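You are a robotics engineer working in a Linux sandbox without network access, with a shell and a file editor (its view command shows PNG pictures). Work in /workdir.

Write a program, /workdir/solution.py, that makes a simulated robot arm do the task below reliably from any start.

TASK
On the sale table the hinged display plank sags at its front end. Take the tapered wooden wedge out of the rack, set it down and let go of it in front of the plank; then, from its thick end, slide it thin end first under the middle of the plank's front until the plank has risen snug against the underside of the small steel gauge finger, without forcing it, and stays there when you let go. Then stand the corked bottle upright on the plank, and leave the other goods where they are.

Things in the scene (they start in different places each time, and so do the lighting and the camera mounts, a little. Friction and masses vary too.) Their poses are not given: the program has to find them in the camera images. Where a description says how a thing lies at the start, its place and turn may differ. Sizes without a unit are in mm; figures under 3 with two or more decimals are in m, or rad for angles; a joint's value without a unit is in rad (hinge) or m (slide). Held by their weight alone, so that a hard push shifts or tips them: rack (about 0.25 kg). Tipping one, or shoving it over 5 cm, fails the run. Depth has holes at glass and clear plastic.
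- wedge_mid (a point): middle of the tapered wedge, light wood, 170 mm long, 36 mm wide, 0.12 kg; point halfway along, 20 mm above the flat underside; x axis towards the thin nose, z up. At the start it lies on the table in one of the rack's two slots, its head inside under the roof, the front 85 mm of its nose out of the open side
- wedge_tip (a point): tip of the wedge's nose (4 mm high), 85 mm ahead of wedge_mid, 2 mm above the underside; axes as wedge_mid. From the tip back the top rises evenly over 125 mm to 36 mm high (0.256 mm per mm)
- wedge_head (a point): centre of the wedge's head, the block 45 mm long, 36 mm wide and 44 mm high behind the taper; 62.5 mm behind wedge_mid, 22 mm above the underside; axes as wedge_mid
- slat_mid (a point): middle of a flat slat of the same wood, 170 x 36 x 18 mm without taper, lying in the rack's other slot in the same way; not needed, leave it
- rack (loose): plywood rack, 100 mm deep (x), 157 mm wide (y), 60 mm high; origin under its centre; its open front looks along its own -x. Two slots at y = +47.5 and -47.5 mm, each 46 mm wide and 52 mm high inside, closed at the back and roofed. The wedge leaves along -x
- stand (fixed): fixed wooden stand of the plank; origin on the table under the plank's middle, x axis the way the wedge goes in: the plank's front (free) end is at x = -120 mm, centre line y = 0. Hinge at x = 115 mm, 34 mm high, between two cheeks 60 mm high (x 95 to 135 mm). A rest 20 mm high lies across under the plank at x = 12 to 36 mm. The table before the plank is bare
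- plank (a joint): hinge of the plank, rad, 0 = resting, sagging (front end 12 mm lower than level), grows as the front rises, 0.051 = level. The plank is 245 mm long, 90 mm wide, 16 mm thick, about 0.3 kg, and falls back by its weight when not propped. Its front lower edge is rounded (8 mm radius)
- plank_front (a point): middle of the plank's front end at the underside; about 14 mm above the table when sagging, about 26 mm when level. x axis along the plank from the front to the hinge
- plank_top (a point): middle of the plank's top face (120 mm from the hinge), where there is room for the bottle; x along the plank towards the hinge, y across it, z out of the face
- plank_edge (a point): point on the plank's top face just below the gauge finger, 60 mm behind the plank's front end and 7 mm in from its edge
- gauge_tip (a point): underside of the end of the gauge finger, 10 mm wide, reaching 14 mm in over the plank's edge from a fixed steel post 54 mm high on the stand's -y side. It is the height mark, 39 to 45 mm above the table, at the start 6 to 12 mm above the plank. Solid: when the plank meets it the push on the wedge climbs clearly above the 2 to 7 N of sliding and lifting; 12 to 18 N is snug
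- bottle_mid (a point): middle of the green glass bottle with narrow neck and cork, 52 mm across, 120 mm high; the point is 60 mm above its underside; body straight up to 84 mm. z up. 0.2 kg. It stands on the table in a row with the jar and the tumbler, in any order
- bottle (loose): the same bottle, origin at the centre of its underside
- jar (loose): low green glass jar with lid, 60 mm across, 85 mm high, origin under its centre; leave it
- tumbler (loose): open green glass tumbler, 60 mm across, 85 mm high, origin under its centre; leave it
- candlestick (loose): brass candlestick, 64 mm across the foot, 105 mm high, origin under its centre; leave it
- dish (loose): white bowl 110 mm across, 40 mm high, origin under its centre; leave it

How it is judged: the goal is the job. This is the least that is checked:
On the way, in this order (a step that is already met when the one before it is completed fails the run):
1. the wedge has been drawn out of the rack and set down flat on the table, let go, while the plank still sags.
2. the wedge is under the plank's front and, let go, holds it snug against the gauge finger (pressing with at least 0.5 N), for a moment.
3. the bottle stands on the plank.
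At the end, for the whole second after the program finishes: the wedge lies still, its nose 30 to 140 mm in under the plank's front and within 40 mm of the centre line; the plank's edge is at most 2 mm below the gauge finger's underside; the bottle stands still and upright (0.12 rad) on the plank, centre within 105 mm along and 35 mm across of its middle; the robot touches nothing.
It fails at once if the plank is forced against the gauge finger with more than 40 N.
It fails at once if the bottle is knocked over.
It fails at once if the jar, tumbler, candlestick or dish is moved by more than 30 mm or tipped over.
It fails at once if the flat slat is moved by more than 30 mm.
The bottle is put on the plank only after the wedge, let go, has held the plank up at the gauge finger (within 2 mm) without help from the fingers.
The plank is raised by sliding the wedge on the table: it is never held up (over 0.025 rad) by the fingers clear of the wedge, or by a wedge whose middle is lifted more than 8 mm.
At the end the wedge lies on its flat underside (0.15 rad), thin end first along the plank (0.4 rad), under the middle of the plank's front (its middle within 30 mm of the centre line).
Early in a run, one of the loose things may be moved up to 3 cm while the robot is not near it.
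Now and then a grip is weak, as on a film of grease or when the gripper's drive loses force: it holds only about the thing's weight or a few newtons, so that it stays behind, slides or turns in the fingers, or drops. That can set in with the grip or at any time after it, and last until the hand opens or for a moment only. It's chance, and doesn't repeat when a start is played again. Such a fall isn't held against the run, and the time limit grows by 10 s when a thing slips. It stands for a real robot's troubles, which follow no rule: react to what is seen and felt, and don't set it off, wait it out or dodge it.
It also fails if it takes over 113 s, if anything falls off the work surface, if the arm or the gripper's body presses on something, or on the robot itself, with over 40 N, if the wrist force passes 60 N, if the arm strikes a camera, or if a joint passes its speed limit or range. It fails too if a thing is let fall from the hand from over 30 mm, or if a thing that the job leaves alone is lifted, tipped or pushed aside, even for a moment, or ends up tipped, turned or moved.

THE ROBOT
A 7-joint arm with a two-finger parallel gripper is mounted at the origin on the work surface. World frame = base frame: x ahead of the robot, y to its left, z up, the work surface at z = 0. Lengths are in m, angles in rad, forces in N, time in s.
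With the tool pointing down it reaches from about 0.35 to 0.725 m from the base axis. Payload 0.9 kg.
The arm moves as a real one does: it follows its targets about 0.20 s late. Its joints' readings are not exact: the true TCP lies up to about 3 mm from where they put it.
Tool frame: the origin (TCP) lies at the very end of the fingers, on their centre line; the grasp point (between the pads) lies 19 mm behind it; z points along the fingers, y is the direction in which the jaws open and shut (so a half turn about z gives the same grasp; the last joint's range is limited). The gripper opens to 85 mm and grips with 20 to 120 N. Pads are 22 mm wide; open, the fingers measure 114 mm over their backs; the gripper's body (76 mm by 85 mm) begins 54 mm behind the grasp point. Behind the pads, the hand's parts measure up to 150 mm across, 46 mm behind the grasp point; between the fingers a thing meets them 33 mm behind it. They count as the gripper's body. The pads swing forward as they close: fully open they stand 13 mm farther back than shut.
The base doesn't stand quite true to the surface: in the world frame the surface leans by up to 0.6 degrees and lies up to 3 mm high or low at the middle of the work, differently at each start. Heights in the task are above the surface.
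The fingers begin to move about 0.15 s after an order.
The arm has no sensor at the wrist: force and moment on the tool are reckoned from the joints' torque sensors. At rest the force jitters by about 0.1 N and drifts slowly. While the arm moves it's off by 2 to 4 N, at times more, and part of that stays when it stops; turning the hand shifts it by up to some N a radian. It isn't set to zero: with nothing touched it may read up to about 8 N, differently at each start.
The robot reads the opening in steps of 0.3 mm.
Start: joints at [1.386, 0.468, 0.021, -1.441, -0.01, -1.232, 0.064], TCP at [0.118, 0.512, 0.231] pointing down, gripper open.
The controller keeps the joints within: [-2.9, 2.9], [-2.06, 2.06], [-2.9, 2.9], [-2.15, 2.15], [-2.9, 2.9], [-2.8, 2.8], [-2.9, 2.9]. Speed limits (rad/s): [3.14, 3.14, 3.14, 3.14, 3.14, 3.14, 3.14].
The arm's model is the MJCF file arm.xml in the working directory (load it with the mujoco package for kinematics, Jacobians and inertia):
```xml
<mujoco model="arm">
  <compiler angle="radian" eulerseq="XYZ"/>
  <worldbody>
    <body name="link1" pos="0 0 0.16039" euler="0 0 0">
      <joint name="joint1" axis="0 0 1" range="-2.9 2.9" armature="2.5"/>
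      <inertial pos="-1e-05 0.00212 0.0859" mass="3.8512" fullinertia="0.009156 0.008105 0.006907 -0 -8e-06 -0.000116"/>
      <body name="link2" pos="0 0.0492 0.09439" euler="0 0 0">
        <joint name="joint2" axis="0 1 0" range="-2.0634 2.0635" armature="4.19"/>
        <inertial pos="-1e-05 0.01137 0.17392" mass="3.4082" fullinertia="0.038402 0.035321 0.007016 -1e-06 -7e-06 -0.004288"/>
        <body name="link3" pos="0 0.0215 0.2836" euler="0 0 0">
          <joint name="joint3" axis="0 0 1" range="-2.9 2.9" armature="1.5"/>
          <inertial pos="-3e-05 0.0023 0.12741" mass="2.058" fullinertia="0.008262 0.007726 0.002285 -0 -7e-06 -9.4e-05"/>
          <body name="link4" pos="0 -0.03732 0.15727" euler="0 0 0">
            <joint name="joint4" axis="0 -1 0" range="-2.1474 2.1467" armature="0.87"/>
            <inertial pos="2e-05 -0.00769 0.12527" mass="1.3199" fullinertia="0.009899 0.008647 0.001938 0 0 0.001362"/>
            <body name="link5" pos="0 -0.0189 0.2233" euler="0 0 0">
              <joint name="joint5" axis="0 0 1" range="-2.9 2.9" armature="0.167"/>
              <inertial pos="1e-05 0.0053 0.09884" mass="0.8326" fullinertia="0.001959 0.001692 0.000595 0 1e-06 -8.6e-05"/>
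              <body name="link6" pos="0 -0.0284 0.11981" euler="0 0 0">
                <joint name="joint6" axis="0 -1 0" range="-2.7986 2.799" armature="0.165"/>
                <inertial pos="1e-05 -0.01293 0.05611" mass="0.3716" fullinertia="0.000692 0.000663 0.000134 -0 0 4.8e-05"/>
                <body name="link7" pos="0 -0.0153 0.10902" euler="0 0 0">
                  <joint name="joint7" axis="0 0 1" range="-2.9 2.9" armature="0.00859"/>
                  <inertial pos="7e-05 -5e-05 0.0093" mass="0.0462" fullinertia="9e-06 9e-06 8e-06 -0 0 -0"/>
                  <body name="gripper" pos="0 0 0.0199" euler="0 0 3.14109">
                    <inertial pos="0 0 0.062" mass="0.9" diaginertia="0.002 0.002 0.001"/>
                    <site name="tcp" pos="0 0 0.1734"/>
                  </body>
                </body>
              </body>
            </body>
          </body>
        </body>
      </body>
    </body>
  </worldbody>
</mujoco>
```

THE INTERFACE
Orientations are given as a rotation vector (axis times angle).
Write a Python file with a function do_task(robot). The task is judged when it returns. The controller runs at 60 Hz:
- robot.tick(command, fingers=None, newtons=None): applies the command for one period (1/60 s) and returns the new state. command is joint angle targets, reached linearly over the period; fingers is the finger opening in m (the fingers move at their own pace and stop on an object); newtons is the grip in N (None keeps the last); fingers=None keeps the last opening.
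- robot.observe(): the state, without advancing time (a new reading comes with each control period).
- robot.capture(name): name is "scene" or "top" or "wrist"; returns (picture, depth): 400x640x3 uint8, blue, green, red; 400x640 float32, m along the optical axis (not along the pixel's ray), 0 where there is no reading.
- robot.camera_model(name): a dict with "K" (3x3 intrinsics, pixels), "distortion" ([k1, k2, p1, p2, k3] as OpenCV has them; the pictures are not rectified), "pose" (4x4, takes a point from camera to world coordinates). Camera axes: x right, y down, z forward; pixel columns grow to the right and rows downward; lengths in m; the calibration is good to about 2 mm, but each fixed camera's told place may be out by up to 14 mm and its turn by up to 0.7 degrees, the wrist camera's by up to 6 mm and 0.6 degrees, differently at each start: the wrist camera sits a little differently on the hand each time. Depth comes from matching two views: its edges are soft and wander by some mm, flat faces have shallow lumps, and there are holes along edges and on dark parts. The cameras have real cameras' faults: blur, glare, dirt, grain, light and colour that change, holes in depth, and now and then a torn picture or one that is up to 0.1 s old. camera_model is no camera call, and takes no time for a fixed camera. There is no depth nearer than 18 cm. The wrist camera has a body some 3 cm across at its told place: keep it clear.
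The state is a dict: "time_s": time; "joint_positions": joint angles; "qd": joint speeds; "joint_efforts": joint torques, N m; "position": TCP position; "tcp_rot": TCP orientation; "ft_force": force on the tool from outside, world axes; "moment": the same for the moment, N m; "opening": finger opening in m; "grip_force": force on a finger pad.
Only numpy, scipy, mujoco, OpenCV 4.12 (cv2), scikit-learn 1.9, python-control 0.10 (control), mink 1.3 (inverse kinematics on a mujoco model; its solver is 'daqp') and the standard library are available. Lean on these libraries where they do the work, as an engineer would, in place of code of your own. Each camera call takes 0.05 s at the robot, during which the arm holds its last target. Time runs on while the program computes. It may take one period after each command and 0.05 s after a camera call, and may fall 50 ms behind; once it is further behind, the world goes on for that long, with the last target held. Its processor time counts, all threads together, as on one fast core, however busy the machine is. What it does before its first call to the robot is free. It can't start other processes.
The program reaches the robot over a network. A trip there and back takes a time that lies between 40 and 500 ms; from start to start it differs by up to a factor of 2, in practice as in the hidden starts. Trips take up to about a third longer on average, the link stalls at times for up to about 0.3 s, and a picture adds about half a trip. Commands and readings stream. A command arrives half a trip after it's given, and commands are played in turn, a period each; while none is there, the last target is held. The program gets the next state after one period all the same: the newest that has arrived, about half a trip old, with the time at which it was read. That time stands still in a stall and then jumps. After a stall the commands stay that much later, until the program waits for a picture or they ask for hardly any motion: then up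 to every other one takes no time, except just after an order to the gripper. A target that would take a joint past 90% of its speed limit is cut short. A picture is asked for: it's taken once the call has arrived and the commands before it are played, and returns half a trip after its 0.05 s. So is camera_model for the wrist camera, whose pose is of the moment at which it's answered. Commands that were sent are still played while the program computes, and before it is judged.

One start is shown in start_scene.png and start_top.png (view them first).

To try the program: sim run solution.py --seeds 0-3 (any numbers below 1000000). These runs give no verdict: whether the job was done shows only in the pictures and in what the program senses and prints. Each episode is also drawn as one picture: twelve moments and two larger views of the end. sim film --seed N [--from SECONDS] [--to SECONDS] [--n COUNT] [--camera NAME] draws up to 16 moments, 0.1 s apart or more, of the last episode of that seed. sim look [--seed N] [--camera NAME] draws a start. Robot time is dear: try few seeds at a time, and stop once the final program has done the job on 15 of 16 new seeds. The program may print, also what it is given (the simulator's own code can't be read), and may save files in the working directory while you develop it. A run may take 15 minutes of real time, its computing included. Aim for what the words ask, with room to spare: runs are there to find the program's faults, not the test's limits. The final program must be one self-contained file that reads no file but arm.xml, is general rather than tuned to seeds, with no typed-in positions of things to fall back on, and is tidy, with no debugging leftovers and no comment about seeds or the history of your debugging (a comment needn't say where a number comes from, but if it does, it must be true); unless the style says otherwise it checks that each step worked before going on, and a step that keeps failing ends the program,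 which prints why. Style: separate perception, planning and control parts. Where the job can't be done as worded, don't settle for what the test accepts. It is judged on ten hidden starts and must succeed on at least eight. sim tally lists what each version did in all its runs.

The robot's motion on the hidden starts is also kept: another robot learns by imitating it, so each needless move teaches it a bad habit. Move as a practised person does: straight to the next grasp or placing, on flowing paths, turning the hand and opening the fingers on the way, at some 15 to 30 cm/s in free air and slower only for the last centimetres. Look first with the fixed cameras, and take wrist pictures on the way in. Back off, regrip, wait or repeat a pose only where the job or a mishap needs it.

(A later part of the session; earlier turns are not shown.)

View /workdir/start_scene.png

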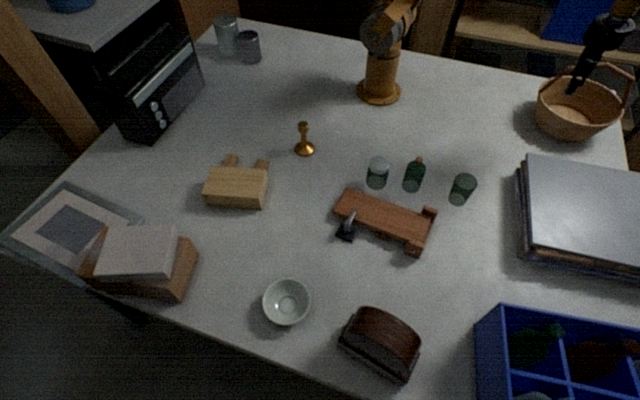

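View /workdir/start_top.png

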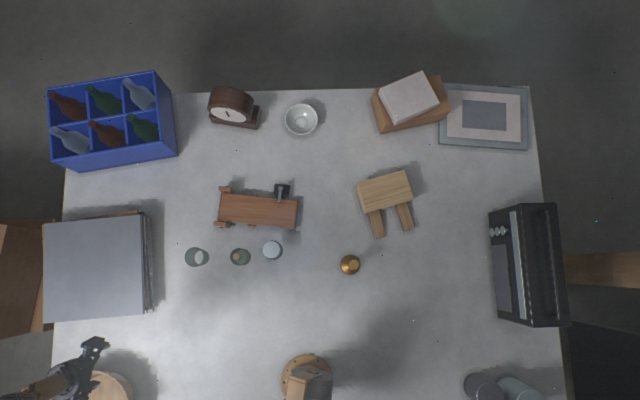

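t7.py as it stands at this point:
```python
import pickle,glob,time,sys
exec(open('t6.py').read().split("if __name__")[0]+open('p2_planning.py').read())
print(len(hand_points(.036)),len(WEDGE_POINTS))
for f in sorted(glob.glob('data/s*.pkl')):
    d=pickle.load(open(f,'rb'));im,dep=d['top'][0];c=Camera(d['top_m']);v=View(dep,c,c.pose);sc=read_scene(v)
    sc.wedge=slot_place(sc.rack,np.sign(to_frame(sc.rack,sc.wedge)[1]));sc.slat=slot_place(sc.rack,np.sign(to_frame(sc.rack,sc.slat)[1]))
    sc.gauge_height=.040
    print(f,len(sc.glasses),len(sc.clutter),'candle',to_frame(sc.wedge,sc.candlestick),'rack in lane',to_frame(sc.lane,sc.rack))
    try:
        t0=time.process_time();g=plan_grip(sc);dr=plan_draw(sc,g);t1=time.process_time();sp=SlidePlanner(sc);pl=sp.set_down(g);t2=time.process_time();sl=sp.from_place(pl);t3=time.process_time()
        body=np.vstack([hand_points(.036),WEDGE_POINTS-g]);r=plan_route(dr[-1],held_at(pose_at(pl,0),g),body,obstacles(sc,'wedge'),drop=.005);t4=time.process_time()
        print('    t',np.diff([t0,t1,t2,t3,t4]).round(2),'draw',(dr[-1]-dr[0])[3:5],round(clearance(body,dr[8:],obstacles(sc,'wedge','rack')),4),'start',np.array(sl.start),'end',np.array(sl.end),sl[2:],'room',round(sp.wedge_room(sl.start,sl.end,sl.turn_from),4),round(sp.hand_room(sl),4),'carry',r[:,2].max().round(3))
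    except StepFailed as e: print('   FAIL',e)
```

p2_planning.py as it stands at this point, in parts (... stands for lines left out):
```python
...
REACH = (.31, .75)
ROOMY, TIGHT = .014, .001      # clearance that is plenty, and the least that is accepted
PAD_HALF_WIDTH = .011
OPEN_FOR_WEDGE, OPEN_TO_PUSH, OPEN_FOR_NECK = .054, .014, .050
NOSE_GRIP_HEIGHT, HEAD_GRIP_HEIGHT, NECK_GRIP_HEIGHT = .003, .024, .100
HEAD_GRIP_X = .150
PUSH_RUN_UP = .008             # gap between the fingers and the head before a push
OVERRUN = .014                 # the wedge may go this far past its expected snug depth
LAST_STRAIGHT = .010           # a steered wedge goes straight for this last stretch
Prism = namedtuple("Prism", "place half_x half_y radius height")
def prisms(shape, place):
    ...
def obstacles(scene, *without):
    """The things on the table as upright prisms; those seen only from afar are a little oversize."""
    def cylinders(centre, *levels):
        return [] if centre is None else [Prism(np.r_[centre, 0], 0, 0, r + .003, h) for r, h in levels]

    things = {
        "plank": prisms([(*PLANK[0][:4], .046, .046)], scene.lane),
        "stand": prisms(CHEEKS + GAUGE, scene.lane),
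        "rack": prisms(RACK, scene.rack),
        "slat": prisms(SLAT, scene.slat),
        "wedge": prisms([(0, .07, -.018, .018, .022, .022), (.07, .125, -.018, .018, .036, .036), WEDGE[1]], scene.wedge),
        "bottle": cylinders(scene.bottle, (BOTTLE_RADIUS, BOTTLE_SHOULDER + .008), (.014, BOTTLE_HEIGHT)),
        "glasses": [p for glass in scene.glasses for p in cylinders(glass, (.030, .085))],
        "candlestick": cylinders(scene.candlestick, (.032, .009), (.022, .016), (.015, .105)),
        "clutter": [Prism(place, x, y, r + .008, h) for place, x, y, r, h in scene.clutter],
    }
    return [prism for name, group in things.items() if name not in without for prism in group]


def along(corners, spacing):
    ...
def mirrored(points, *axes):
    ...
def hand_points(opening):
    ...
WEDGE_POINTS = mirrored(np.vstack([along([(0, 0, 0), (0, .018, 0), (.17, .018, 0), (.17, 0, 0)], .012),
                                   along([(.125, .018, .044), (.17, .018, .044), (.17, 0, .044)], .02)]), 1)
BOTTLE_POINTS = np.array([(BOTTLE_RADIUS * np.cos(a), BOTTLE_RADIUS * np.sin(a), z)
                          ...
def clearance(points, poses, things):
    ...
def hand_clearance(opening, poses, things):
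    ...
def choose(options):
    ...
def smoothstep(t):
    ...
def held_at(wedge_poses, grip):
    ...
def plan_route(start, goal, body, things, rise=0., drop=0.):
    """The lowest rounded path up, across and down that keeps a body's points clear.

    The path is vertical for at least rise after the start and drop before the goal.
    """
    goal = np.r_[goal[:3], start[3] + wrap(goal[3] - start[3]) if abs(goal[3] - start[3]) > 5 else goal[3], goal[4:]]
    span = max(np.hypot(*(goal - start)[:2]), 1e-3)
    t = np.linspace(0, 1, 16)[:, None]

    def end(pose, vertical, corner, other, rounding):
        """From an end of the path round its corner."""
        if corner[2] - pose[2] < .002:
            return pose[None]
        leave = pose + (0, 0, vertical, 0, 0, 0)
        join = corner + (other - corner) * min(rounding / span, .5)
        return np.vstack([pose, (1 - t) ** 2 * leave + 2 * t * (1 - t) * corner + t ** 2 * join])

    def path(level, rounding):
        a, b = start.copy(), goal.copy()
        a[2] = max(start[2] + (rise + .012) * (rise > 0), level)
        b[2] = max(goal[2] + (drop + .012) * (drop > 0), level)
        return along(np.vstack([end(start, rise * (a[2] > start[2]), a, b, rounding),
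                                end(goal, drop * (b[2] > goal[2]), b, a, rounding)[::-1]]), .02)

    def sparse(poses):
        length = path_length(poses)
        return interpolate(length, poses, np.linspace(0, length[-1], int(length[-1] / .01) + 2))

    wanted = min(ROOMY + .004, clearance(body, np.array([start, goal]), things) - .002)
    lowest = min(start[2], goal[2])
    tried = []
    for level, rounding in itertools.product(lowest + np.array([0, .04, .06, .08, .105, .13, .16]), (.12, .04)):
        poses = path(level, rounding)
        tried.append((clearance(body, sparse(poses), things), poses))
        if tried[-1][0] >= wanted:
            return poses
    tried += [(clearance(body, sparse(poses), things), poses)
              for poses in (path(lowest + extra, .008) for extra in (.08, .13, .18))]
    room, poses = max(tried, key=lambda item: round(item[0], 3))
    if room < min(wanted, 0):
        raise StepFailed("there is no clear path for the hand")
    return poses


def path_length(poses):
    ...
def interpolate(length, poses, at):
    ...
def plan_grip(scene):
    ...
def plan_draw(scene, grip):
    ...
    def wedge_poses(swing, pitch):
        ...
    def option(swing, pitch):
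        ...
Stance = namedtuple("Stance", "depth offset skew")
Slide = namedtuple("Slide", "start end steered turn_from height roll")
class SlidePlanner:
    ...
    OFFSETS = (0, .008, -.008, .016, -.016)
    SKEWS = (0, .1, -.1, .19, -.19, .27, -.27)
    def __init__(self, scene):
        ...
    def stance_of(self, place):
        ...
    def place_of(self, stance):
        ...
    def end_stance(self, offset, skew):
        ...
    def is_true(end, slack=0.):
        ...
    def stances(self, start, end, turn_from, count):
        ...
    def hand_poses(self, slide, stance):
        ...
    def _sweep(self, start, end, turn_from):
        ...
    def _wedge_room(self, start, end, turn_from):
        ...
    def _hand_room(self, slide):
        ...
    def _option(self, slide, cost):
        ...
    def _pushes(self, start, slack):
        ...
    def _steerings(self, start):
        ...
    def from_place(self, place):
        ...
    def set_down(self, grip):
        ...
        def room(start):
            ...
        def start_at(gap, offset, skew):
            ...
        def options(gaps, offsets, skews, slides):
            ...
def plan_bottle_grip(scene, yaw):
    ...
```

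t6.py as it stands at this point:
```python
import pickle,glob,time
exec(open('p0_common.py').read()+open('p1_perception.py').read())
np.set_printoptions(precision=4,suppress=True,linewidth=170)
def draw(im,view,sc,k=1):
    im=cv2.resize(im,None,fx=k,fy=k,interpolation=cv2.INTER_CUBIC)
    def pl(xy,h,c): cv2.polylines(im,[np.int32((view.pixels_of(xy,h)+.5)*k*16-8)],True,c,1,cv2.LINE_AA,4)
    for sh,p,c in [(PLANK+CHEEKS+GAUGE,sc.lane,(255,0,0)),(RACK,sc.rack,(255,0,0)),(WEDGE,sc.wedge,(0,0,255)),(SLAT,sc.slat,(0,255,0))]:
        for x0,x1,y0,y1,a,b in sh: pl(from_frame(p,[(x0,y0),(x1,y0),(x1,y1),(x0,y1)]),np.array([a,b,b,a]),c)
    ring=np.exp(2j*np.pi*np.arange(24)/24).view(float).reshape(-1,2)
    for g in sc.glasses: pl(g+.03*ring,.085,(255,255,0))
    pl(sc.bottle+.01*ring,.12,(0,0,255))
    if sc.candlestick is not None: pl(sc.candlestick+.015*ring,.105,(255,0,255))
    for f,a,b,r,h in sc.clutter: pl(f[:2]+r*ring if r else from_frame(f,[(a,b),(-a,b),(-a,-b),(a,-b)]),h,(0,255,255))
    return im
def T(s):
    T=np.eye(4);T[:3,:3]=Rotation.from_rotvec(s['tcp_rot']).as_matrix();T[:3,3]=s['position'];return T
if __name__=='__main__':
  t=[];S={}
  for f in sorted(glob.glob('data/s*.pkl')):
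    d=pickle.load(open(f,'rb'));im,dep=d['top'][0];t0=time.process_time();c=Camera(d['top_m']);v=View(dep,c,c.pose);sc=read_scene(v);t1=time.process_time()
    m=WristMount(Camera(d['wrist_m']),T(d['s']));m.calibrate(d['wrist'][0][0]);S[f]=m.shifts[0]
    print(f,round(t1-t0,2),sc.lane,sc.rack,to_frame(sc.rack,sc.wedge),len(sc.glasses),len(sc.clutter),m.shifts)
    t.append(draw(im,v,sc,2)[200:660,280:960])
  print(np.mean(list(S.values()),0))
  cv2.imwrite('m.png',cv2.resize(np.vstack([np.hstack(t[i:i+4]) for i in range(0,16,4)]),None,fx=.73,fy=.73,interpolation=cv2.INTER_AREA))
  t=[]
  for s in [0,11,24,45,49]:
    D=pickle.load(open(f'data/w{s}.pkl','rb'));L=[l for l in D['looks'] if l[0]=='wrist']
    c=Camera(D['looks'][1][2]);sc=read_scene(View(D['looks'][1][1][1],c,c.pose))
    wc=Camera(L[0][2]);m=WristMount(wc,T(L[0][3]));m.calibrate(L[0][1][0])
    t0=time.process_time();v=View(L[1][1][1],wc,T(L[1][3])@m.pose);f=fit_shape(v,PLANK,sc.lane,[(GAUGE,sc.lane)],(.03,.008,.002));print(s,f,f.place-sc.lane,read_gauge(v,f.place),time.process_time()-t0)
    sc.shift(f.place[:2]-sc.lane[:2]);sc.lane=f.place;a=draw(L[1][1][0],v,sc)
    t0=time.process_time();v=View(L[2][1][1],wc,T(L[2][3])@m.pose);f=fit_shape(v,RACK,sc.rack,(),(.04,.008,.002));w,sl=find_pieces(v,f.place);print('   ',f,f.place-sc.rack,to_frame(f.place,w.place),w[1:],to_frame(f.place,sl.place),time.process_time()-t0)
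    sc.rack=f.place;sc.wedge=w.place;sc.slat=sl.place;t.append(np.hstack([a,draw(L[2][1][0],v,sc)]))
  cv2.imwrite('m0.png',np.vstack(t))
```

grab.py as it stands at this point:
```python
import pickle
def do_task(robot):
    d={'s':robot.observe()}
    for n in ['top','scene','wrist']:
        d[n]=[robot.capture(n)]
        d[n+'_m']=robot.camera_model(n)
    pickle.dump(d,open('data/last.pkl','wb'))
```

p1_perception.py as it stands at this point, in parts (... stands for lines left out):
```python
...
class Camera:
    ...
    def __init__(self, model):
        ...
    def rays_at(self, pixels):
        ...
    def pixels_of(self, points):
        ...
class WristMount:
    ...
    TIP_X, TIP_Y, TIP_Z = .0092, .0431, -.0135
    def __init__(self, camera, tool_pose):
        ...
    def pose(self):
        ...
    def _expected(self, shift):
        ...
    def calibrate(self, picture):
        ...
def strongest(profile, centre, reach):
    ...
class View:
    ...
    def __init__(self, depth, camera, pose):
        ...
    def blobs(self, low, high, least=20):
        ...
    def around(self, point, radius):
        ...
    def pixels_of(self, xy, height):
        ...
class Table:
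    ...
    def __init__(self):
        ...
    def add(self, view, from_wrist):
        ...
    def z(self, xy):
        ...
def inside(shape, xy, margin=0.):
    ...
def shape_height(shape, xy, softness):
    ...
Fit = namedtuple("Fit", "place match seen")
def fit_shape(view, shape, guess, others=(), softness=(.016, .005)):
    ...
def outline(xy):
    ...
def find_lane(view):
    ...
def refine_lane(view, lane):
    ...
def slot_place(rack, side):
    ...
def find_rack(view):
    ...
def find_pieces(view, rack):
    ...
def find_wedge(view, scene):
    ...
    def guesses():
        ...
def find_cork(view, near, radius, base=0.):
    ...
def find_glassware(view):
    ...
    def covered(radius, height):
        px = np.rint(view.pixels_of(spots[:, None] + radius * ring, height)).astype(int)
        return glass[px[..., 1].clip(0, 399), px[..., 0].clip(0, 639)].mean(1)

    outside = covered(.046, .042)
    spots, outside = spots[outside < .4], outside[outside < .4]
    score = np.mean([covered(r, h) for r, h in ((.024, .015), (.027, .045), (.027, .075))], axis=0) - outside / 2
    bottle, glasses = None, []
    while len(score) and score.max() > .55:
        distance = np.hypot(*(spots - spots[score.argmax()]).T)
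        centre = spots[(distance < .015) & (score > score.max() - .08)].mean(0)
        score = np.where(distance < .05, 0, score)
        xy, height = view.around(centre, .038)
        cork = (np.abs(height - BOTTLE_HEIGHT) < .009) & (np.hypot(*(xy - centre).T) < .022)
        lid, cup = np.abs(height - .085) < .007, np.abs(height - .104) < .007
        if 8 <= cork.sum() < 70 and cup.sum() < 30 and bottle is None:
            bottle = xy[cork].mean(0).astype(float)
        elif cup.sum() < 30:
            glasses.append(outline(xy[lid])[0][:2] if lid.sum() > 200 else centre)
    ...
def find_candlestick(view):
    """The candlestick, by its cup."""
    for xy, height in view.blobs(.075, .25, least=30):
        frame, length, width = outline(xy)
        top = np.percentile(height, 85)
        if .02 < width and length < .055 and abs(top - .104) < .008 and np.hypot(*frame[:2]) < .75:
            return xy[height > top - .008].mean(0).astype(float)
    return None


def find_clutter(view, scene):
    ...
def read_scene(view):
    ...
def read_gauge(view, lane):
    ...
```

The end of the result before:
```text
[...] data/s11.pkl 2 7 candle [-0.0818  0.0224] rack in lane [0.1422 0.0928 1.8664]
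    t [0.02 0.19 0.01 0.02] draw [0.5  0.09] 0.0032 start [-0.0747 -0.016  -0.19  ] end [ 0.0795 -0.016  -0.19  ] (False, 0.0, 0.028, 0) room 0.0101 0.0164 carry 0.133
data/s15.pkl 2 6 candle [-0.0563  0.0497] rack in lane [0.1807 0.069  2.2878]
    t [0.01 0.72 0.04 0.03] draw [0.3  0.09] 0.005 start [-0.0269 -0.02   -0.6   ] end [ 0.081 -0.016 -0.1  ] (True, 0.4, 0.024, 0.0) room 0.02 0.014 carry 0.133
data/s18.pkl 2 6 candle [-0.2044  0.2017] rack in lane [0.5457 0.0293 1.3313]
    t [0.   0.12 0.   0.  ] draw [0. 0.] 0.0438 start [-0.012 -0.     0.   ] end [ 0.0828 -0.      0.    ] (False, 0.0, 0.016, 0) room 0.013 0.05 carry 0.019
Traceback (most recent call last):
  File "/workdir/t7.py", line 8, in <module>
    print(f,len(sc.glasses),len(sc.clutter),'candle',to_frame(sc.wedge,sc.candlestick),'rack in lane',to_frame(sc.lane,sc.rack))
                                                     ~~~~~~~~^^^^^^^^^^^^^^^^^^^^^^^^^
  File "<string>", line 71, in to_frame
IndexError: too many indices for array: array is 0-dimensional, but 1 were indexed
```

```bash
cd /workdir; python - <<'E'
s=open('p2_planning.py').read()
s=s.replace('''        "plank": prisms([(*PLANK[0][:4], .046, .046)], scene.lane),
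        "stand": prisms(CHEEKS + GAUGE, scene.lane),''','''        "plank": prisms([(*PLANK[0][:4], .046, .046), GAUGE[0]], scene.lane),
        "stand": prisms([*CHEEKS, GAUGE[1]], scene.lane),''')
s=s.replace("lowest + np.array([0, .04, .06, .08, .105, .13, .16])","lowest + np.array([.03, .045, .06, .08, .105, .125, .15])")
s=s.replace('''    goal = np.r_[goal[:3], start[3] + wrap(goal[3] - start[3]) if abs(goal[3] - start[3]) > 5 else goal[3], goal[4:]]
''','')
open('p2_planning.py','w').write(s)
E
cat > t8.py <<'E'
import pickle,glob,time,sys
exec(open('t6.py').read().split("if __name__")[0])
for f in sorted(glob.glob('data/s*.pkl')):
    d=pickle.load(open(f,'rb'));im,dep=d['top'][0];c=Camera(d['top_m']);v=View(dep,c,c.pose)
    print(f,[(len(h),np.array(outline(xy)[1:]),np.percentile(h,[50,85,100])) for xy,h in v.blobs(.075,.25,8) if outline(xy)[1]<.06 and xy[0,1]<0],find_candlestick(v))
E
python t8.py
```

```text
data/s0.pkl [(61, array([0.0252, 0.0206]), array([0.0974, 0.1019, 0.1054]))] [ 0.3386 -0.1846]
data/s1.pkl [(80, array([0.0284, 0.0267]), array([0.1042, 0.1087, 0.1116]))] [ 0.3732 -0.1196]
data/s10.pkl [(53, array([0.022, 0.022]), array([0.1002, 0.1057, 0.112 ]))] [ 0.3325 -0.1412]
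data/s11.pkl [(58, array([0.0246, 0.0212]), array([0.0987, 0.1039, 0.1083]))] [ 0.3363 -0.1577]
data/s15.pkl [(77, array([0.0294, 0.0246]), array([0.0999, 0.1059, 0.1113]))] [ 0.3932 -0.1763]
data/s18.pkl [(67, array([0.028 , 0.0216]), array([0.1   , 0.1056, 0.1095]))] [ 0.3025 -0.1216]
data/s2.pkl [(50, array([0.0238, 0.0187]), array([0.1011, 0.1047, 0.1109]))] None
data/s21.pkl [(74, array([0.0312, 0.0211]), array([0.1015, 0.1056, 0.1095]))] [ 0.4015 -0.1536]
data/s24.pkl [(74, array([0.0295, 0.0242]), array([0.0999, 0.1038, 0.1071]))] [ 0.3701 -0.1698]
data/s27.pkl [(66, array([0.0257, 0.0253]), array([0.0982, 0.1044, 0.1061]))] [ 0.4075 -0.2176]
data/s3.pkl [(90, array([0.0321, 0.0282]), array([0.1018, 0.1058, 0.1101]))] [ 0.3921 -0.1954]
data/s31.pkl [(203, array([0.049 , 0.0469]), array([0.0839, 0.0868, 0.0913])), (88, array([0.0319, 0.0293]), array([0.1011, 0.1065, 0.1101]))] [ 0.4147 -0.1636]
data/s34.pkl [(63, array([0.0258, 0.0213]), array([0.1   , 0.1041, 0.1089]))] [ 0.3485 -0.1802]
data/s39.pkl [(67, array([0.0267, 0.0253]), array([0.1   , 0.1038, 0.1084]))] [ 0.3334 -0.1852]
data/s42.pkl [(64, array([0.0257, 0.024 ]), array([0.0996, 0.1054, 0.1088]))] [ 0.3463 -0.1422]
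data/s45.pkl [(52, array([0.0232, 0.0189]), array([0.1001, 0.1045, 0.1078]))] None
data/s46.pkl [(69, array([0.0284, 0.0226]), array([0.101 , 0.1068, 0.1096])), (24, array([0.035 , 0.0114]), array([0.1975, 0.2012, 0.2053]))] [ 0.4102 -0.1585]
data/s49.pkl [(58, array([0.0249, 0.0212]), array([0.0994, 0.1041, 0.1088]))] [ 0.3719 -0.1232]
```

```bash
cd /workdir; sed -i 's/view.blobs(.075, .25, least=30)/view.blobs(.075, .25, least=15)/; s/if .02 < width and length < .055 and abs(top/if .01 < width and length < .042 and abs(top/; s/lid.sum() > 200/lid.sum() > 120/' p1_perception.py
OMP_NUM_THREADS=1 python t7.py | grep -v ^data | cut -c1-200
cat > p3_control.py <<'E'
# =============================================================================
# Control
# =============================================================================

PERIOD = 1 / 60
CRUISE, GENTLE, ACCELERATION = .28, .04, .7
BUMP = 25.                     # a sudden change of force that stops any motion
TOOL_FROM_HAND = np.diag([1., -1., -1.])


def time_path(poses, speed, gentle_start=0., gentle_end=0.):
    """One pose per period along a path: slow in bends and over the given end stretches."""
    length = path_length(poses)
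    at = np.linspace(0, length[-1], int(length[-1] / .001) + 3)
    step = at[1]
    xyz = cv2.blur(interpolate(length, poses, at)[:, :3], (1, 9), borderType=cv2.BORDER_REPLICATE)
    bend = np.linalg.norm(np.gradient(np.gradient(xyz, step, axis=0), step, axis=0), axis=1)
    bend[:6] = bend[-6:] = 0
    limit = np.minimum(speed, np.sqrt(ACCELERATION / (bend + 1e-6)))
    gentle = (at < gentle_start) | (at > at[-1] - gentle_end)
    limit[gentle] = limit[gentle].clip(max=GENTLE)
    limit[[0, -1]] = 0
    reach = 2 * ACCELERATION * at
    squared = np.minimum(np.minimum.accumulate(limit ** 2 - reach) + reach,
                         np.minimum.accumulate((limit ** 2 + reach)[::-1])[::-1] - reach)
    speeds = np.sqrt(squared.clip(0))
    times = np.r_[0, np.cumsum(2 * step / (speeds[1:] + speeds[:-1]))]
    window = 8
    travelled = np.interp(np.arange(2 - window, times[-1] / PERIOD + window) * PERIOD, times, at)
    return interpolate(length, poses, np.convolve(travelled, np.ones(window) / window, "valid"))


class Arm:
    """Streams hand poses to the robot and keeps its latest readings."""

    def __init__(self, robot, model, table):
        self.robot, self.table = robot, table
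        self.state = robot.observe()
        self.joints = mink.Configuration(model, np.array(self.state["joint_positions"]))
        self.tool = mink.FrameTask("tcp", "site", position_cost=1., orientation_cost=.3)
        self.elbow_up = mink.PostureTask(model, cost=[0, 0, .02, 0, 0, 0, 0])
        self.elbow_up.set_target(np.zeros(7))
        self.limits = [mink.ConfigurationLimit(model, min_distance_from_limits=.05)]
        measured = self.tool_pose()
        self.target = np.r_[measured[:3, 3], Rotation.from_matrix(measured[:3, :3] @ TOOL_FROM_HAND).as_euler("ZYX")]
        self.forces = deque([np.array(self.state["ft_force"])], maxlen=60)

    @property
    def pose(self):
        """The last commanded pose."""
        return self.target - (0, 0, self.table.z(self.target), 0, 0, 0)

    @property
    def position(self):
        """The measured position of the TCP, with its height above the table."""
        position = np.array(self.state["position"])
        return position - (0, 0, self.table.z(position))

    @property
    def opening(self):
        return self.state["opening"]

    @property
    def lag(self):
        return np.linalg.norm(self.target[:3] - self.state["position"])

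    def tool_pose(self):
        pose = np.eye(4)
        pose[:3, :3], pose[:3, 3] = Rotation.from_rotvec(self.state["tcp_rot"]).as_matrix(), self.state["position"]
        return pose

    def force(self, periods=6):
        """The force on the hand, averaged over the last periods."""
        return np.mean(list(self.forces)[-periods:], axis=0)

    def step(self, pose=None, fingers=None, newtons=None):
        """Command one period."""
        if pose is not None:
            self.target = pose + (0, 0, self.table.z(pose), 0, 0, 0)
            rotation = mink.SO3.from_matrix(rotation_of(pose) @ TOOL_FROM_HAND)
            self.tool.set_target(mink.SE3.from_rotation_and_translation(rotation, self.target[:3]))
            for _ in range(2):
                self.joints.integrate_inplace(
                    mink.solve_ik(self.joints, [self.tool, self.elbow_up], 1., "daqp", 1e-5, limits=self.limits), 1.)
            if np.linalg.norm(self.tool.compute_error(self.joints)[:3]) > .005:
                raise StepFailed(f"the arm cannot reach {pose.round(3)}")
        self.state = self.robot.tick(self.joints.q, fingers, newtons)
        self.forces.append(np.array(self.state["ft_force"]))

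    def wait(self, seconds, until=lambda: False):
        for _ in range(round(seconds / PERIOD)):
            if until():
                return True
            self.step()
        return until()

    def follow(self, path, speed=CRUISE, fingers=None, gentle_start=0., gentle_end=0., stop=lambda: False):
        """Move along a path from the present pose. Returns False if stop() or a bump cut it short."""
        poses = time_path(np.vstack([self.pose, path]), speed, gentle_start, gentle_end)
        for i, pose in enumerate(poses):
            self.step(pose, fingers if i == 0 else None)
            if np.linalg.norm(self.force(3) - self.force(60)) > BUMP:
                self._fall_back(poses[:i + 1])
                return False
            if stop():
                self._brake(poses[i:])
                return False
        return True

    def _brake(self, ahead, periods=12):
        """Come to rest along the poses still ahead."""
        for index in np.cumsum(np.linspace(1, 0, periods)):
            self.step(interpolate(np.arange(len(ahead)), ahead, index))

    def _fall_back(self, behind):
        """Return along the poses already commanded to just before where the hand is."""
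        nearest = np.linalg.norm(behind[:, :3] - self.position, axis=1).argmin()
        for pose in behind[max(nearest - 6, 0):][::-2]:
            self.step(pose)

    def grip(self, newtons):
        """Close the fingers until they stop; returns the opening."""
        before = self.opening
        self.step(fingers=0., newtons=newtons)
        self.wait(2., lambda: self.opening < before - .001)
        self._await_fingers()
        return self.opening

    def _await_fingers(self):
        """Wait until the opening has stayed the same for a moment of the robot's time."""
        opening, since = self.opening, self.state["time_s"]
        for _ in range(round(2. / PERIOD)):
            self.step()
            if abs(self.opening - opening) > .0005:
                opening, since = self.opening, self.state["time_s"]
            elif self.state["time_s"] - since > .08:
                return

    def release(self, opening):
        """Open the fingers, and wait until they have left the thing."""
        held = self.opening
        self.step(fingers=opening)
        if not self.wait(2., lambda: self.opening > min(held + .002, opening - .001)):
            raise StepFailed("the fingers do not open")

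    def advance_until_snug(self, start, direction, expected):
        """Go straight on from the pose start until the push climbs, about expected further on.

        Returns how far the hand got, or None if it met no such resistance.
        """
        creep, quick, slow_from = .003, .06, expected - .007
        sent = direction @ (self.pose - start)[:3]
        speed, rest, plateau, sliding = 0., None, None, []
        self.dbg = []
        while sent < expected + OVERRUN:
            reached = direction @ (self.position - start[:3])
            push = -direction @ self.force()
            if reached < .002:
                rest = push
            elif reached < slow_from + .002:
                sliding.append(push)
            if sliding and reached > slow_from - .004:
                plateau = np.median(sliding[-30:])
            if rest is not None and push - rest > 16 or plateau is not None and push - plateau > 6:
                self.wait(1.5)
                print("snug", reached, sent, expected, rest, plateau, push, -direction @ self.force())
                return reached
            speed = min(speed + ACCELERATION * PERIOD / 2, quick, max(creep, np.sqrt(max(slow_from - sent, 0) * .2)))
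            sent += speed * PERIOD
            self.step(start + np.r_[sent * direction, 0, 0, 0])
        return None


E
cat > p4_job.py <<'E'
# =============================================================================
# The job
# =============================================================================

ATTEMPTS = 4
WEDGE_GRIP_N, BOTTLE_GRIP_N = 60., 30.


class Job:
    def __init__(self, robot, model):
        self.robot = robot
        self.table = Table()
        self.arm = Arm(robot, model, self.table)
        self.top = Camera(robot.camera_model("top"))
        self.wrist = Camera(robot.camera_model("wrist"))
        self.mount = WristMount(self.wrist, self.arm.tool_pose())
        self.top_offset = np.zeros(2)
        self.scene = None

    def run(self):
        self.survey()
        self.look_at_stand()
        self.look_at_rack()
        self.fetch_wedge()
        self.prop_plank()
        self.stand_bottle()

    # --- Looking and moving ---

    def top_view(self):
        return View(self.robot.capture("top")[1], self.top, self.top.pose)

    def wrist_view(self, settle=.25):
        """A wrist picture with the arm at rest."""
        arm = self.arm
        arm.wait(settle)
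        for _ in range(ATTEMPTS):
            picture, depth = self.robot.capture("wrist")
            arm.state = self.robot.observe()
            if arm.lag < .001:
                break
        if arm.opening > .0845:
            self.mount.calibrate(picture)
        view = View(depth, self.wrist, arm.tool_pose() @ self.mount.pose)
        self.table.add(view, from_wrist=True)
        return view

    def move(self, goal, fingers=None, without=(), rise=0., drop=0., gentle_end=0.):
        """Take the empty hand to a pose."""
        body = hand_points(round(max(self.arm.opening, fingers or 0), 3))
        path = plan_route(self.arm.pose, goal, body, obstacles(self.scene, *without), rise, drop)
        if not self.arm.follow(path, fingers=fingers, gentle_end=gentle_end):
            raise StepFailed("the hand bumped into something")

    def survey(self):
        """Find everything from above, and calibrate the wrist camera on the fingertips."""
        self.mount.calibrate(self.robot.capture("wrist")[0])
        for attempt in range(ATTEMPTS):
            view = self.top_view()
            try:
                self.scene = read_scene(view)
                return self.table.add(view, from_wrist=False)
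            except StepFailed:
                if attempt == ATTEMPTS - 1:
                    raise

    def follow_goods(self, view):
        """Update the goods that a new top view shows; one of them may have been moved."""
        scene = self.scene

        def updated(old, seen):
            seen = [s + self.top_offset for s in seen if s is not None]
            return next((s for s in seen if old is None or np.hypot(*(s - old)) < .045), old)

        bottle, glasses = find_glassware(view)
        scene.bottle = updated(scene.bottle, [bottle])
        scene.glasses = [updated(glass, glasses) for glass in scene.glasses]
        scene.candlestick = updated(scene.candlestick, [find_candlestick(view)])

    def look_at_stand(self):
        """On the way to the rack, measure the plank and the gauge, and tie the top view to them."""
        scene = self.scene
        self.move(pose_at(from_frame(scene.lane, (-.03, -.035, np.pi / 2)), .19))
        self.follow_goods(self.top_view())
        for _ in range(ATTEMPTS):
            view = self.wrist_view(settle=0)
            fit = refine_lane(view, scene.lane)
            gauge = read_gauge(view, fit.place)
            if fit.match > .85 and gauge:
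                self.top_offset = fit.place[:2] - scene.lane[:2]
                scene.shift(self.top_offset)
                scene.lane, scene.gauge_height = fit.place, np.clip(gauge[0], *GAUGE_RANGE)
                print("gauge", gauge, self.top_offset)
                return
        raise StepFailed("the plank and its gauge are not to be seen from close by")

    def look_at_rack(self):
        """From above the wedge's nose, measure the rack and the pieces in it."""
        scene = self.scene
        side = np.sign(to_frame(scene.rack, scene.wedge)[1])
        self.move(pose_at(from_frame(slot_place(scene.rack, side), (.035, 0, 0)), .16))
        self.follow_goods(self.top_view())
        for _ in range(ATTEMPTS):
            view = self.wrist_view(settle=0)
            rack = fit_shape(view, RACK, scene.rack, softness=(.05, .008, .002))
            wedge, slat = find_pieces(view, rack.place)
            if min(rack.match, wedge.match, slat.match) > .8:
                print("rack", rack.place - scene.rack, to_frame(rack.place, wedge.place))
                scene.rack, scene.wedge, scene.slat = rack.place, wedge.place, slat.place
                return
        raise StepFailed("the wedge is not to be seen in the rack")

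    def look_at_wedge(self, fingers=None):
        """Rise above the wedge that was just let go and find it, from higher up if need be."""
        scene = self.scene
        for height in (.10, .20, .30):
            place = np.r_[from_frame(scene.wedge, (.08 - height / 4, 0)), self.arm.pose[3]]
            self.move(pose_at(place, height), fingers, without=["wedge"], rise=.02)
            found = find_wedge(self.wrist_view(), scene)
            if found is not None:
                print("wedge", to_frame(scene.wedge, found))
                scene.wedge = np.r_[found[:2], scene.wedge[2] + wrap(found[2] - scene.wedge[2])]
                return
        raise StepFailed("the wedge is not lying flat anywhere in view")

    # --- The steps ---

    def fetch_wedge(self):
        """Bring the wedge in front of the plank and let go of it there."""
        for _ in range(ATTEMPTS):
            self.carry_wedge()
            self.arm.release(OPEN_FOR_WEDGE)
            self.look_at_wedge()
            if self.scene.wedge_in_rack() < 0 and SlidePlanner(self.scene).from_place(self.scene.wedge):
                return
            print("The wedge did not arrive in front of the plank; taking it again.")
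        raise StepFailed("the wedge could not be brought in front of the plank")

    def carry_wedge(self):
        """Grip the wedge, draw it out and set it down; ends early if it slips."""
        arm, scene = self.arm, self.scene
        grip = plan_grip(scene)
        draw = plan_draw(scene, grip)
        goal = SlidePlanner(scene).set_down(grip)
        body = np.vstack([hand_points(WEDGE_WIDTH), WEDGE_POINTS - grip])
        route = plan_route(draw[-1], held_at(pose_at(goal, .0005), grip), body, obstacles(scene, "wedge"), drop=.004)

        self.move(draw[0], OPEN_FOR_WEDGE, without=["wedge"], drop=.02, gentle_end=.008)
        print("grip", arm.grip(WEDGE_GRIP_N))

        def lost():
            return arm.opening < WEDGE_WIDTH - .005

        if lost() or not arm.follow(draw, speed=.12, stop=lost):
            return
        self.robot.capture("wrist")
        arm.follow(route, gentle_end=.01, stop=lost)
        scene.wedge = goal

    def prop_plank(self):
        """Slide the wedge in until the plank stays up against the gauge."""
        arm, scene = self.arm, self.scene
        planner = SlidePlanner(scene)
        slide = planner.from_place(scene.wedge)
        print(slide)
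        if slide.steered:
            self.move(planner.hand_poses(slide, slide.start), without=["wedge"], drop=.02, gentle_end=.008)
            arm.grip(WEDGE_GRIP_N)
            way = planner.stances(slide.start, slide.end, slide.turn_from, 40)
            arm.follow(planner.hand_poses(slide, way), speed=.08)
            arm.release(WEDGE_WIDTH + .004)
            arm.grip(WEDGE_GRIP_N)
            depth = way.depth[-1]
        else:
            depth = slide.start.depth - PUSH_RUN_UP
            self.move(planner.hand_poses(slide, slide.start._replace(depth=depth)), OPEN_TO_PUSH, drop=.01)
        direction = -np.array([np.cos(arm.pose[3]), np.sin(arm.pose[3]), 0])
        travel = arm.advance_until_snug(arm.pose, direction, slide.end.depth - depth)
        scene.wedge = planner.place_of(slide.end._replace(depth=depth + (travel or 0)))
        if slide.steered:
            arm.release(WEDGE_WIDTH + .012)
        else:
            arm.follow([arm.pose - np.r_[.006 * direction, 0, 0, 0]])
        self.move(pose_at(np.r_[from_frame(scene.lane, (-.05, 0)), arm.pose[3]], .14), without=["wedge"], rise=.035)
        view = self.wrist_view()
        print("after", read_gauge(view, scene.lane), planner.stance_of(scene.wedge), planner.stance_of(find_wedge(view, scene)))

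    def stand_bottle(self):
        arm, scene = self.arm, self.scene
        pose = plan_bottle_grip(scene, arm.pose[3])
        self.move(pose + (0, 0, .075, 0, 0, 0), OPEN_FOR_NECK)
        cork = find_cork(self.wrist_view(), scene.bottle, .05)
        print("cork", cork - scene.bottle)
        scene.bottle = cork
        pose = plan_bottle_grip(scene, arm.pose[3])
        self.move(pose, without=["bottle"], drop=.025, gentle_end=.005)
        print("neck", arm.grip(BOTTLE_GRIP_N))
        top = scene.raised_top(PLANK_MIDDLE_X)
        goal = pose_at(np.r_[from_frame(scene.lane, (PLANK_MIDDLE_X, 0)), pose[3]], top + NECK_GRIP_HEIGHT + .0005)
        body = np.vstack([hand_points(.02), BOTTLE_POINTS - (0, 0, NECK_GRIP_HEIGHT)])
        arm.follow(plan_route(pose, goal, body, obstacles(scene, "bottle"), .005, .008), speed=.22, gentle_end=.012)
        arm.release(OPEN_FOR_NECK)
        arm.follow([goal + (0, 0, .075, 0, 0, 0)])
        print("end", find_cork(self.wrist_view(), goal, .03, top) - goal[:2])


MODEL = mujoco.MjModel.from_xml_path("arm.xml")


def do_task(robot):
    try:
        Job(robot, MODEL).run()
    except StepFailed as reason:
        print(f"Stopped: {reason}.")
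E
cat > wrap.py <<'E'


import pickle as _pk, traceback as _tb
_do = do_task
class _Spy:
    def __init__(s, r): s.r=r; s.log=[]; s.pics=[]; s.models={}
    def tick(s,q,f=None,n=None):
        st=s.r.tick(q,f,n); s.log.append((np.array(q),f,st,_stage[0])); return st
    def observe(s): return s.r.observe()
    def camera_model(s,n): s.models[n]=s.r.camera_model(n); return s.models[n]
    def capture(s,n):
        c=s.r.capture(n); s.pics.append((n,c,s.r.observe(),len(s.log),_stage[0])); return c
_stage=['']
def _mark(cls,name):
    f=getattr(cls,name)
    def g(*a,**k):
        old=_stage[0]; _stage[0]=old+'/'+name
        try: return f(*a,**k)
        finally: _stage[0]=old
    setattr(cls,name,g)
for _n in [n for n in vars(Job) if n[0]!='_' and n!='run']: _mark(Job,_n)
for _n in ['follow','grip','release','advance_until_snug']: _mark(Arm,_n)
_jobs=[]
_init=Job.__init__
def _i(s,*a): _jobs.append(s); _init(s,*a)
Job.__init__=_i
def do_task(robot):
    s=_Spy(robot); np.set_printoptions(precision=4,suppress=True,legacy='1.25')
    try: _do(s)
    except Exception: print(_tb.format_exc())
    j=_jobs[0]
    _pk.dump(dict(log=s.log,pics=s.pics,models=s.models,scene=vars(j.scene) if j.scene else None,mount=j.mount.pose,shifts=j.mount.shifts,plane=j.table.plane),open('data/last.pkl','wb'))
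E
cat > go.sh <<'E'
#!/bin/bash
cat p0_common.py p1_perception.py p2_planning.py p3_control.py p4_job.py > solution.py
cat solution.py $EXTRA wrap.py > dev.py
for s in "$@"; do sim run dev.py --seeds $s | grep -v '^1 run'; mv data/last.pkl data/r$s.pkl; done
E
chmod +x go.sh; ./go.sh 0
```

```text
152 47
    t [0.01 0.06 0.   0.02] draw [0.15 0.  ] 0.0234 start [-0.012  0.     0.   ] end [0.0828 0.     0.    ] (False, 0.0, 0.016, 0) room 0.034 0.0369 carry 0.128
    t [0.   0.06 0.   0.04] draw [0. 0.] 0.0361 start [-0.012 -0.     0.   ] end [ 0.0828 -0.      0.    ] (False, 0.0, 0.016, 0) room 0.034 0.0343 carry 0.128
    t [0.   0.17 0.   0.01] draw [0. 0.] 0.0438 start [-0.0174 -0.008  -0.27  ] end [ 0.0781 -0.008  -0.27  ] (False, 0.0, 0.016, 0.3) room 0.018 0.0148 carry 0.108
    t [0.01 0.13 0.   0.02] draw [0.5  0.09] 0.0032 start [-0.0776  0.     -0.27  ] end [ 0.0781  0.     -0.27  ] (False, 0.0, 0.028, 0) room 0.0112 0.0164 carry 0.128
    t [0.01 0.8  0.05 0.03] draw [0.3  0.09] 0.005 start [-0.0269 -0.02   -0.6   ] end [ 0.081 -0.016 -0.1  ] (True, 0.4, 0.024, 0.0) room 0.0289 0.014 carry 0.128
    t [0.   0.12 0.   0.  ] draw [0. 0.] 0.0438 start [-0.012 -0.     0.   ] end [ 0.0828 -0.      0.    ] (False, 0.0, 0.016, 0) room 0.034 0.05 carry 0.033
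    t [0.   0.07 0.01 0.03] draw [0. 0.] 0.0438 start [-0.012 -0.     0.   ] end [ 0.0828 -0.      0.    ] (False, 0.0, 0.016, -0.3) room 0.0332 0.0201 carry 0.128
    t [0.   0.06 0.   0.02] draw [0. 0.] 0.0438 start [-0.012 -0.     0.   ] end [ 0.0828 -0.      0.    ] (False, 0.0, 0.016, 0) room 0.034 0.05 carry 0.083
    t [0.01 0.14 0.01 0.03] draw [0.3 0. ] 0.0172 start [-0.0747 -0.      0.19  ] end [ 0.0795 -0.      0.19  ] (False, 0.0, 0.016, -0.3) room 0.0213 0.0185 carry 0.128
    t [0.   0.11 0.   0.03] draw [0. 0.] 0.0438 start [-0.012  0.     0.   ] end [0.0828 0.     0.    ] (False, 0.0, 0.016, 0) room 0.034 0.05 carry 0.128
    t [0.   0.1  0.   0.02] draw [0. 0.] 0.0252 start [-0.0157 -0.      0.19  ] end [ 0.0795 -0.      0.19  ] (False, 0.0, 0.016, -0.3) room 0.0318 0.0231 carry 0.108
    t [0.   0.06 0.   0.02] draw [0. 0.] 0.0438 start [-0.07 -0.    0.  ] end [ 0.0828 -0.      0.    ] (False, 0.0, 0.016, 0) room 0.034 0.0173 carry 0.128
    t [0.   0.14 0.01 0.02] draw [0. 0.] 0.0117 start [-0.0174 -0.016  -0.27  ] end [ 0.0781 -0.016  -0.27  ] (False, 0.0, 0.016, 0.55) room 0.0147 0.0147 carry 0.108
    t [0.   0.14 0.   0.02] draw [0. 0.] 0.0438 start [-0.0157 -0.     -0.19  ] end [ 0.0795 -0.     -0.19  ] (False, 0.0, 0.028, 0) room 0.018 0.0153 carry 0.108
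    t [0.   0.06 0.   0.02] draw [0. 0.] 0.0347 start [-0.012  0.     0.   ] end [0.0828 0.     0.    ] (False, 0.0, 0.016, 0) room 0.034 0.0434 carry 0.108
    t [0.01 0.23 0.01 0.02] draw [0.3 0. ] 0.0162 start [-0.0157  0.008   0.19  ] end [0.0795 0.008  0.19  ] (False, 0.0, 0.028, -0.3) room 0.0114 0.0098 carry 0.128
    t [0.   0.11 0.   0.02] draw [0. 0.] 0.0438 start [-0.012 -0.     0.   ] end [ 0.0828 -0.      0.    ] (False, 0.0, 0.016, 0) room 0.034 0.0215 carry 0.128
    t [0.   0.15 0.01 0.03] draw [0. 0.] 0.0438 start [-0.1023 -0.      0.1   ] end [ 0.081 -0.     0.1  ] (False, 0.0, 0.016, -0.55) room 0.0153 0.0172 carry 0.128
seed 0: ran (31.34 s, 0.37 s of it while the program computed)
  peaks (forces smoothed over 0.04 s; joint_speed as a share of its limit): {'wrist_N': 23.42, 'joint_speed': 0.63}
  printed:
    gauge (0.04442749, 0.033177589696185776) [-0.0139 -0.0006]
    rack [0.0016 0.002  0.007 ] [-0.1316 -0.0466 -0.0052]
    grip 0.034408
    wedge [0.0017 0.0011 0.0018]
    Slide(start=Stance(depth=-0.01371030373067148, offset=0.0011062220527905285, skew=0.0017743533724452476), end=Stance(depth=0.1051978367571005, offset=0.0011062220527905285, skew=0.0017743533724452476), steered=False, turn_from=0.0, height=0.016, roll=0)
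    snug 0.11701976841206443 0.12130319349127784 0.126908140487772 11.542663758390342 14.815513695054069 21.007702224584023 23.381199866542456
    after (0.044534296, 0.04268911653018261) Stance(depth=0.09530946468139295, offset=0.0011062220527905035, skew=0.0017743533724452476) Stance(depth=0.09565067151810884, offset=0.0010935809184178017, skew=0.002781919642969033)
    cork [ 0.0025 -0.0008]
    neck 0.019734
    end [-0.0002  0.0003]
seed 0 drawn, picture: /workdir/pics/film_24_0.png
```

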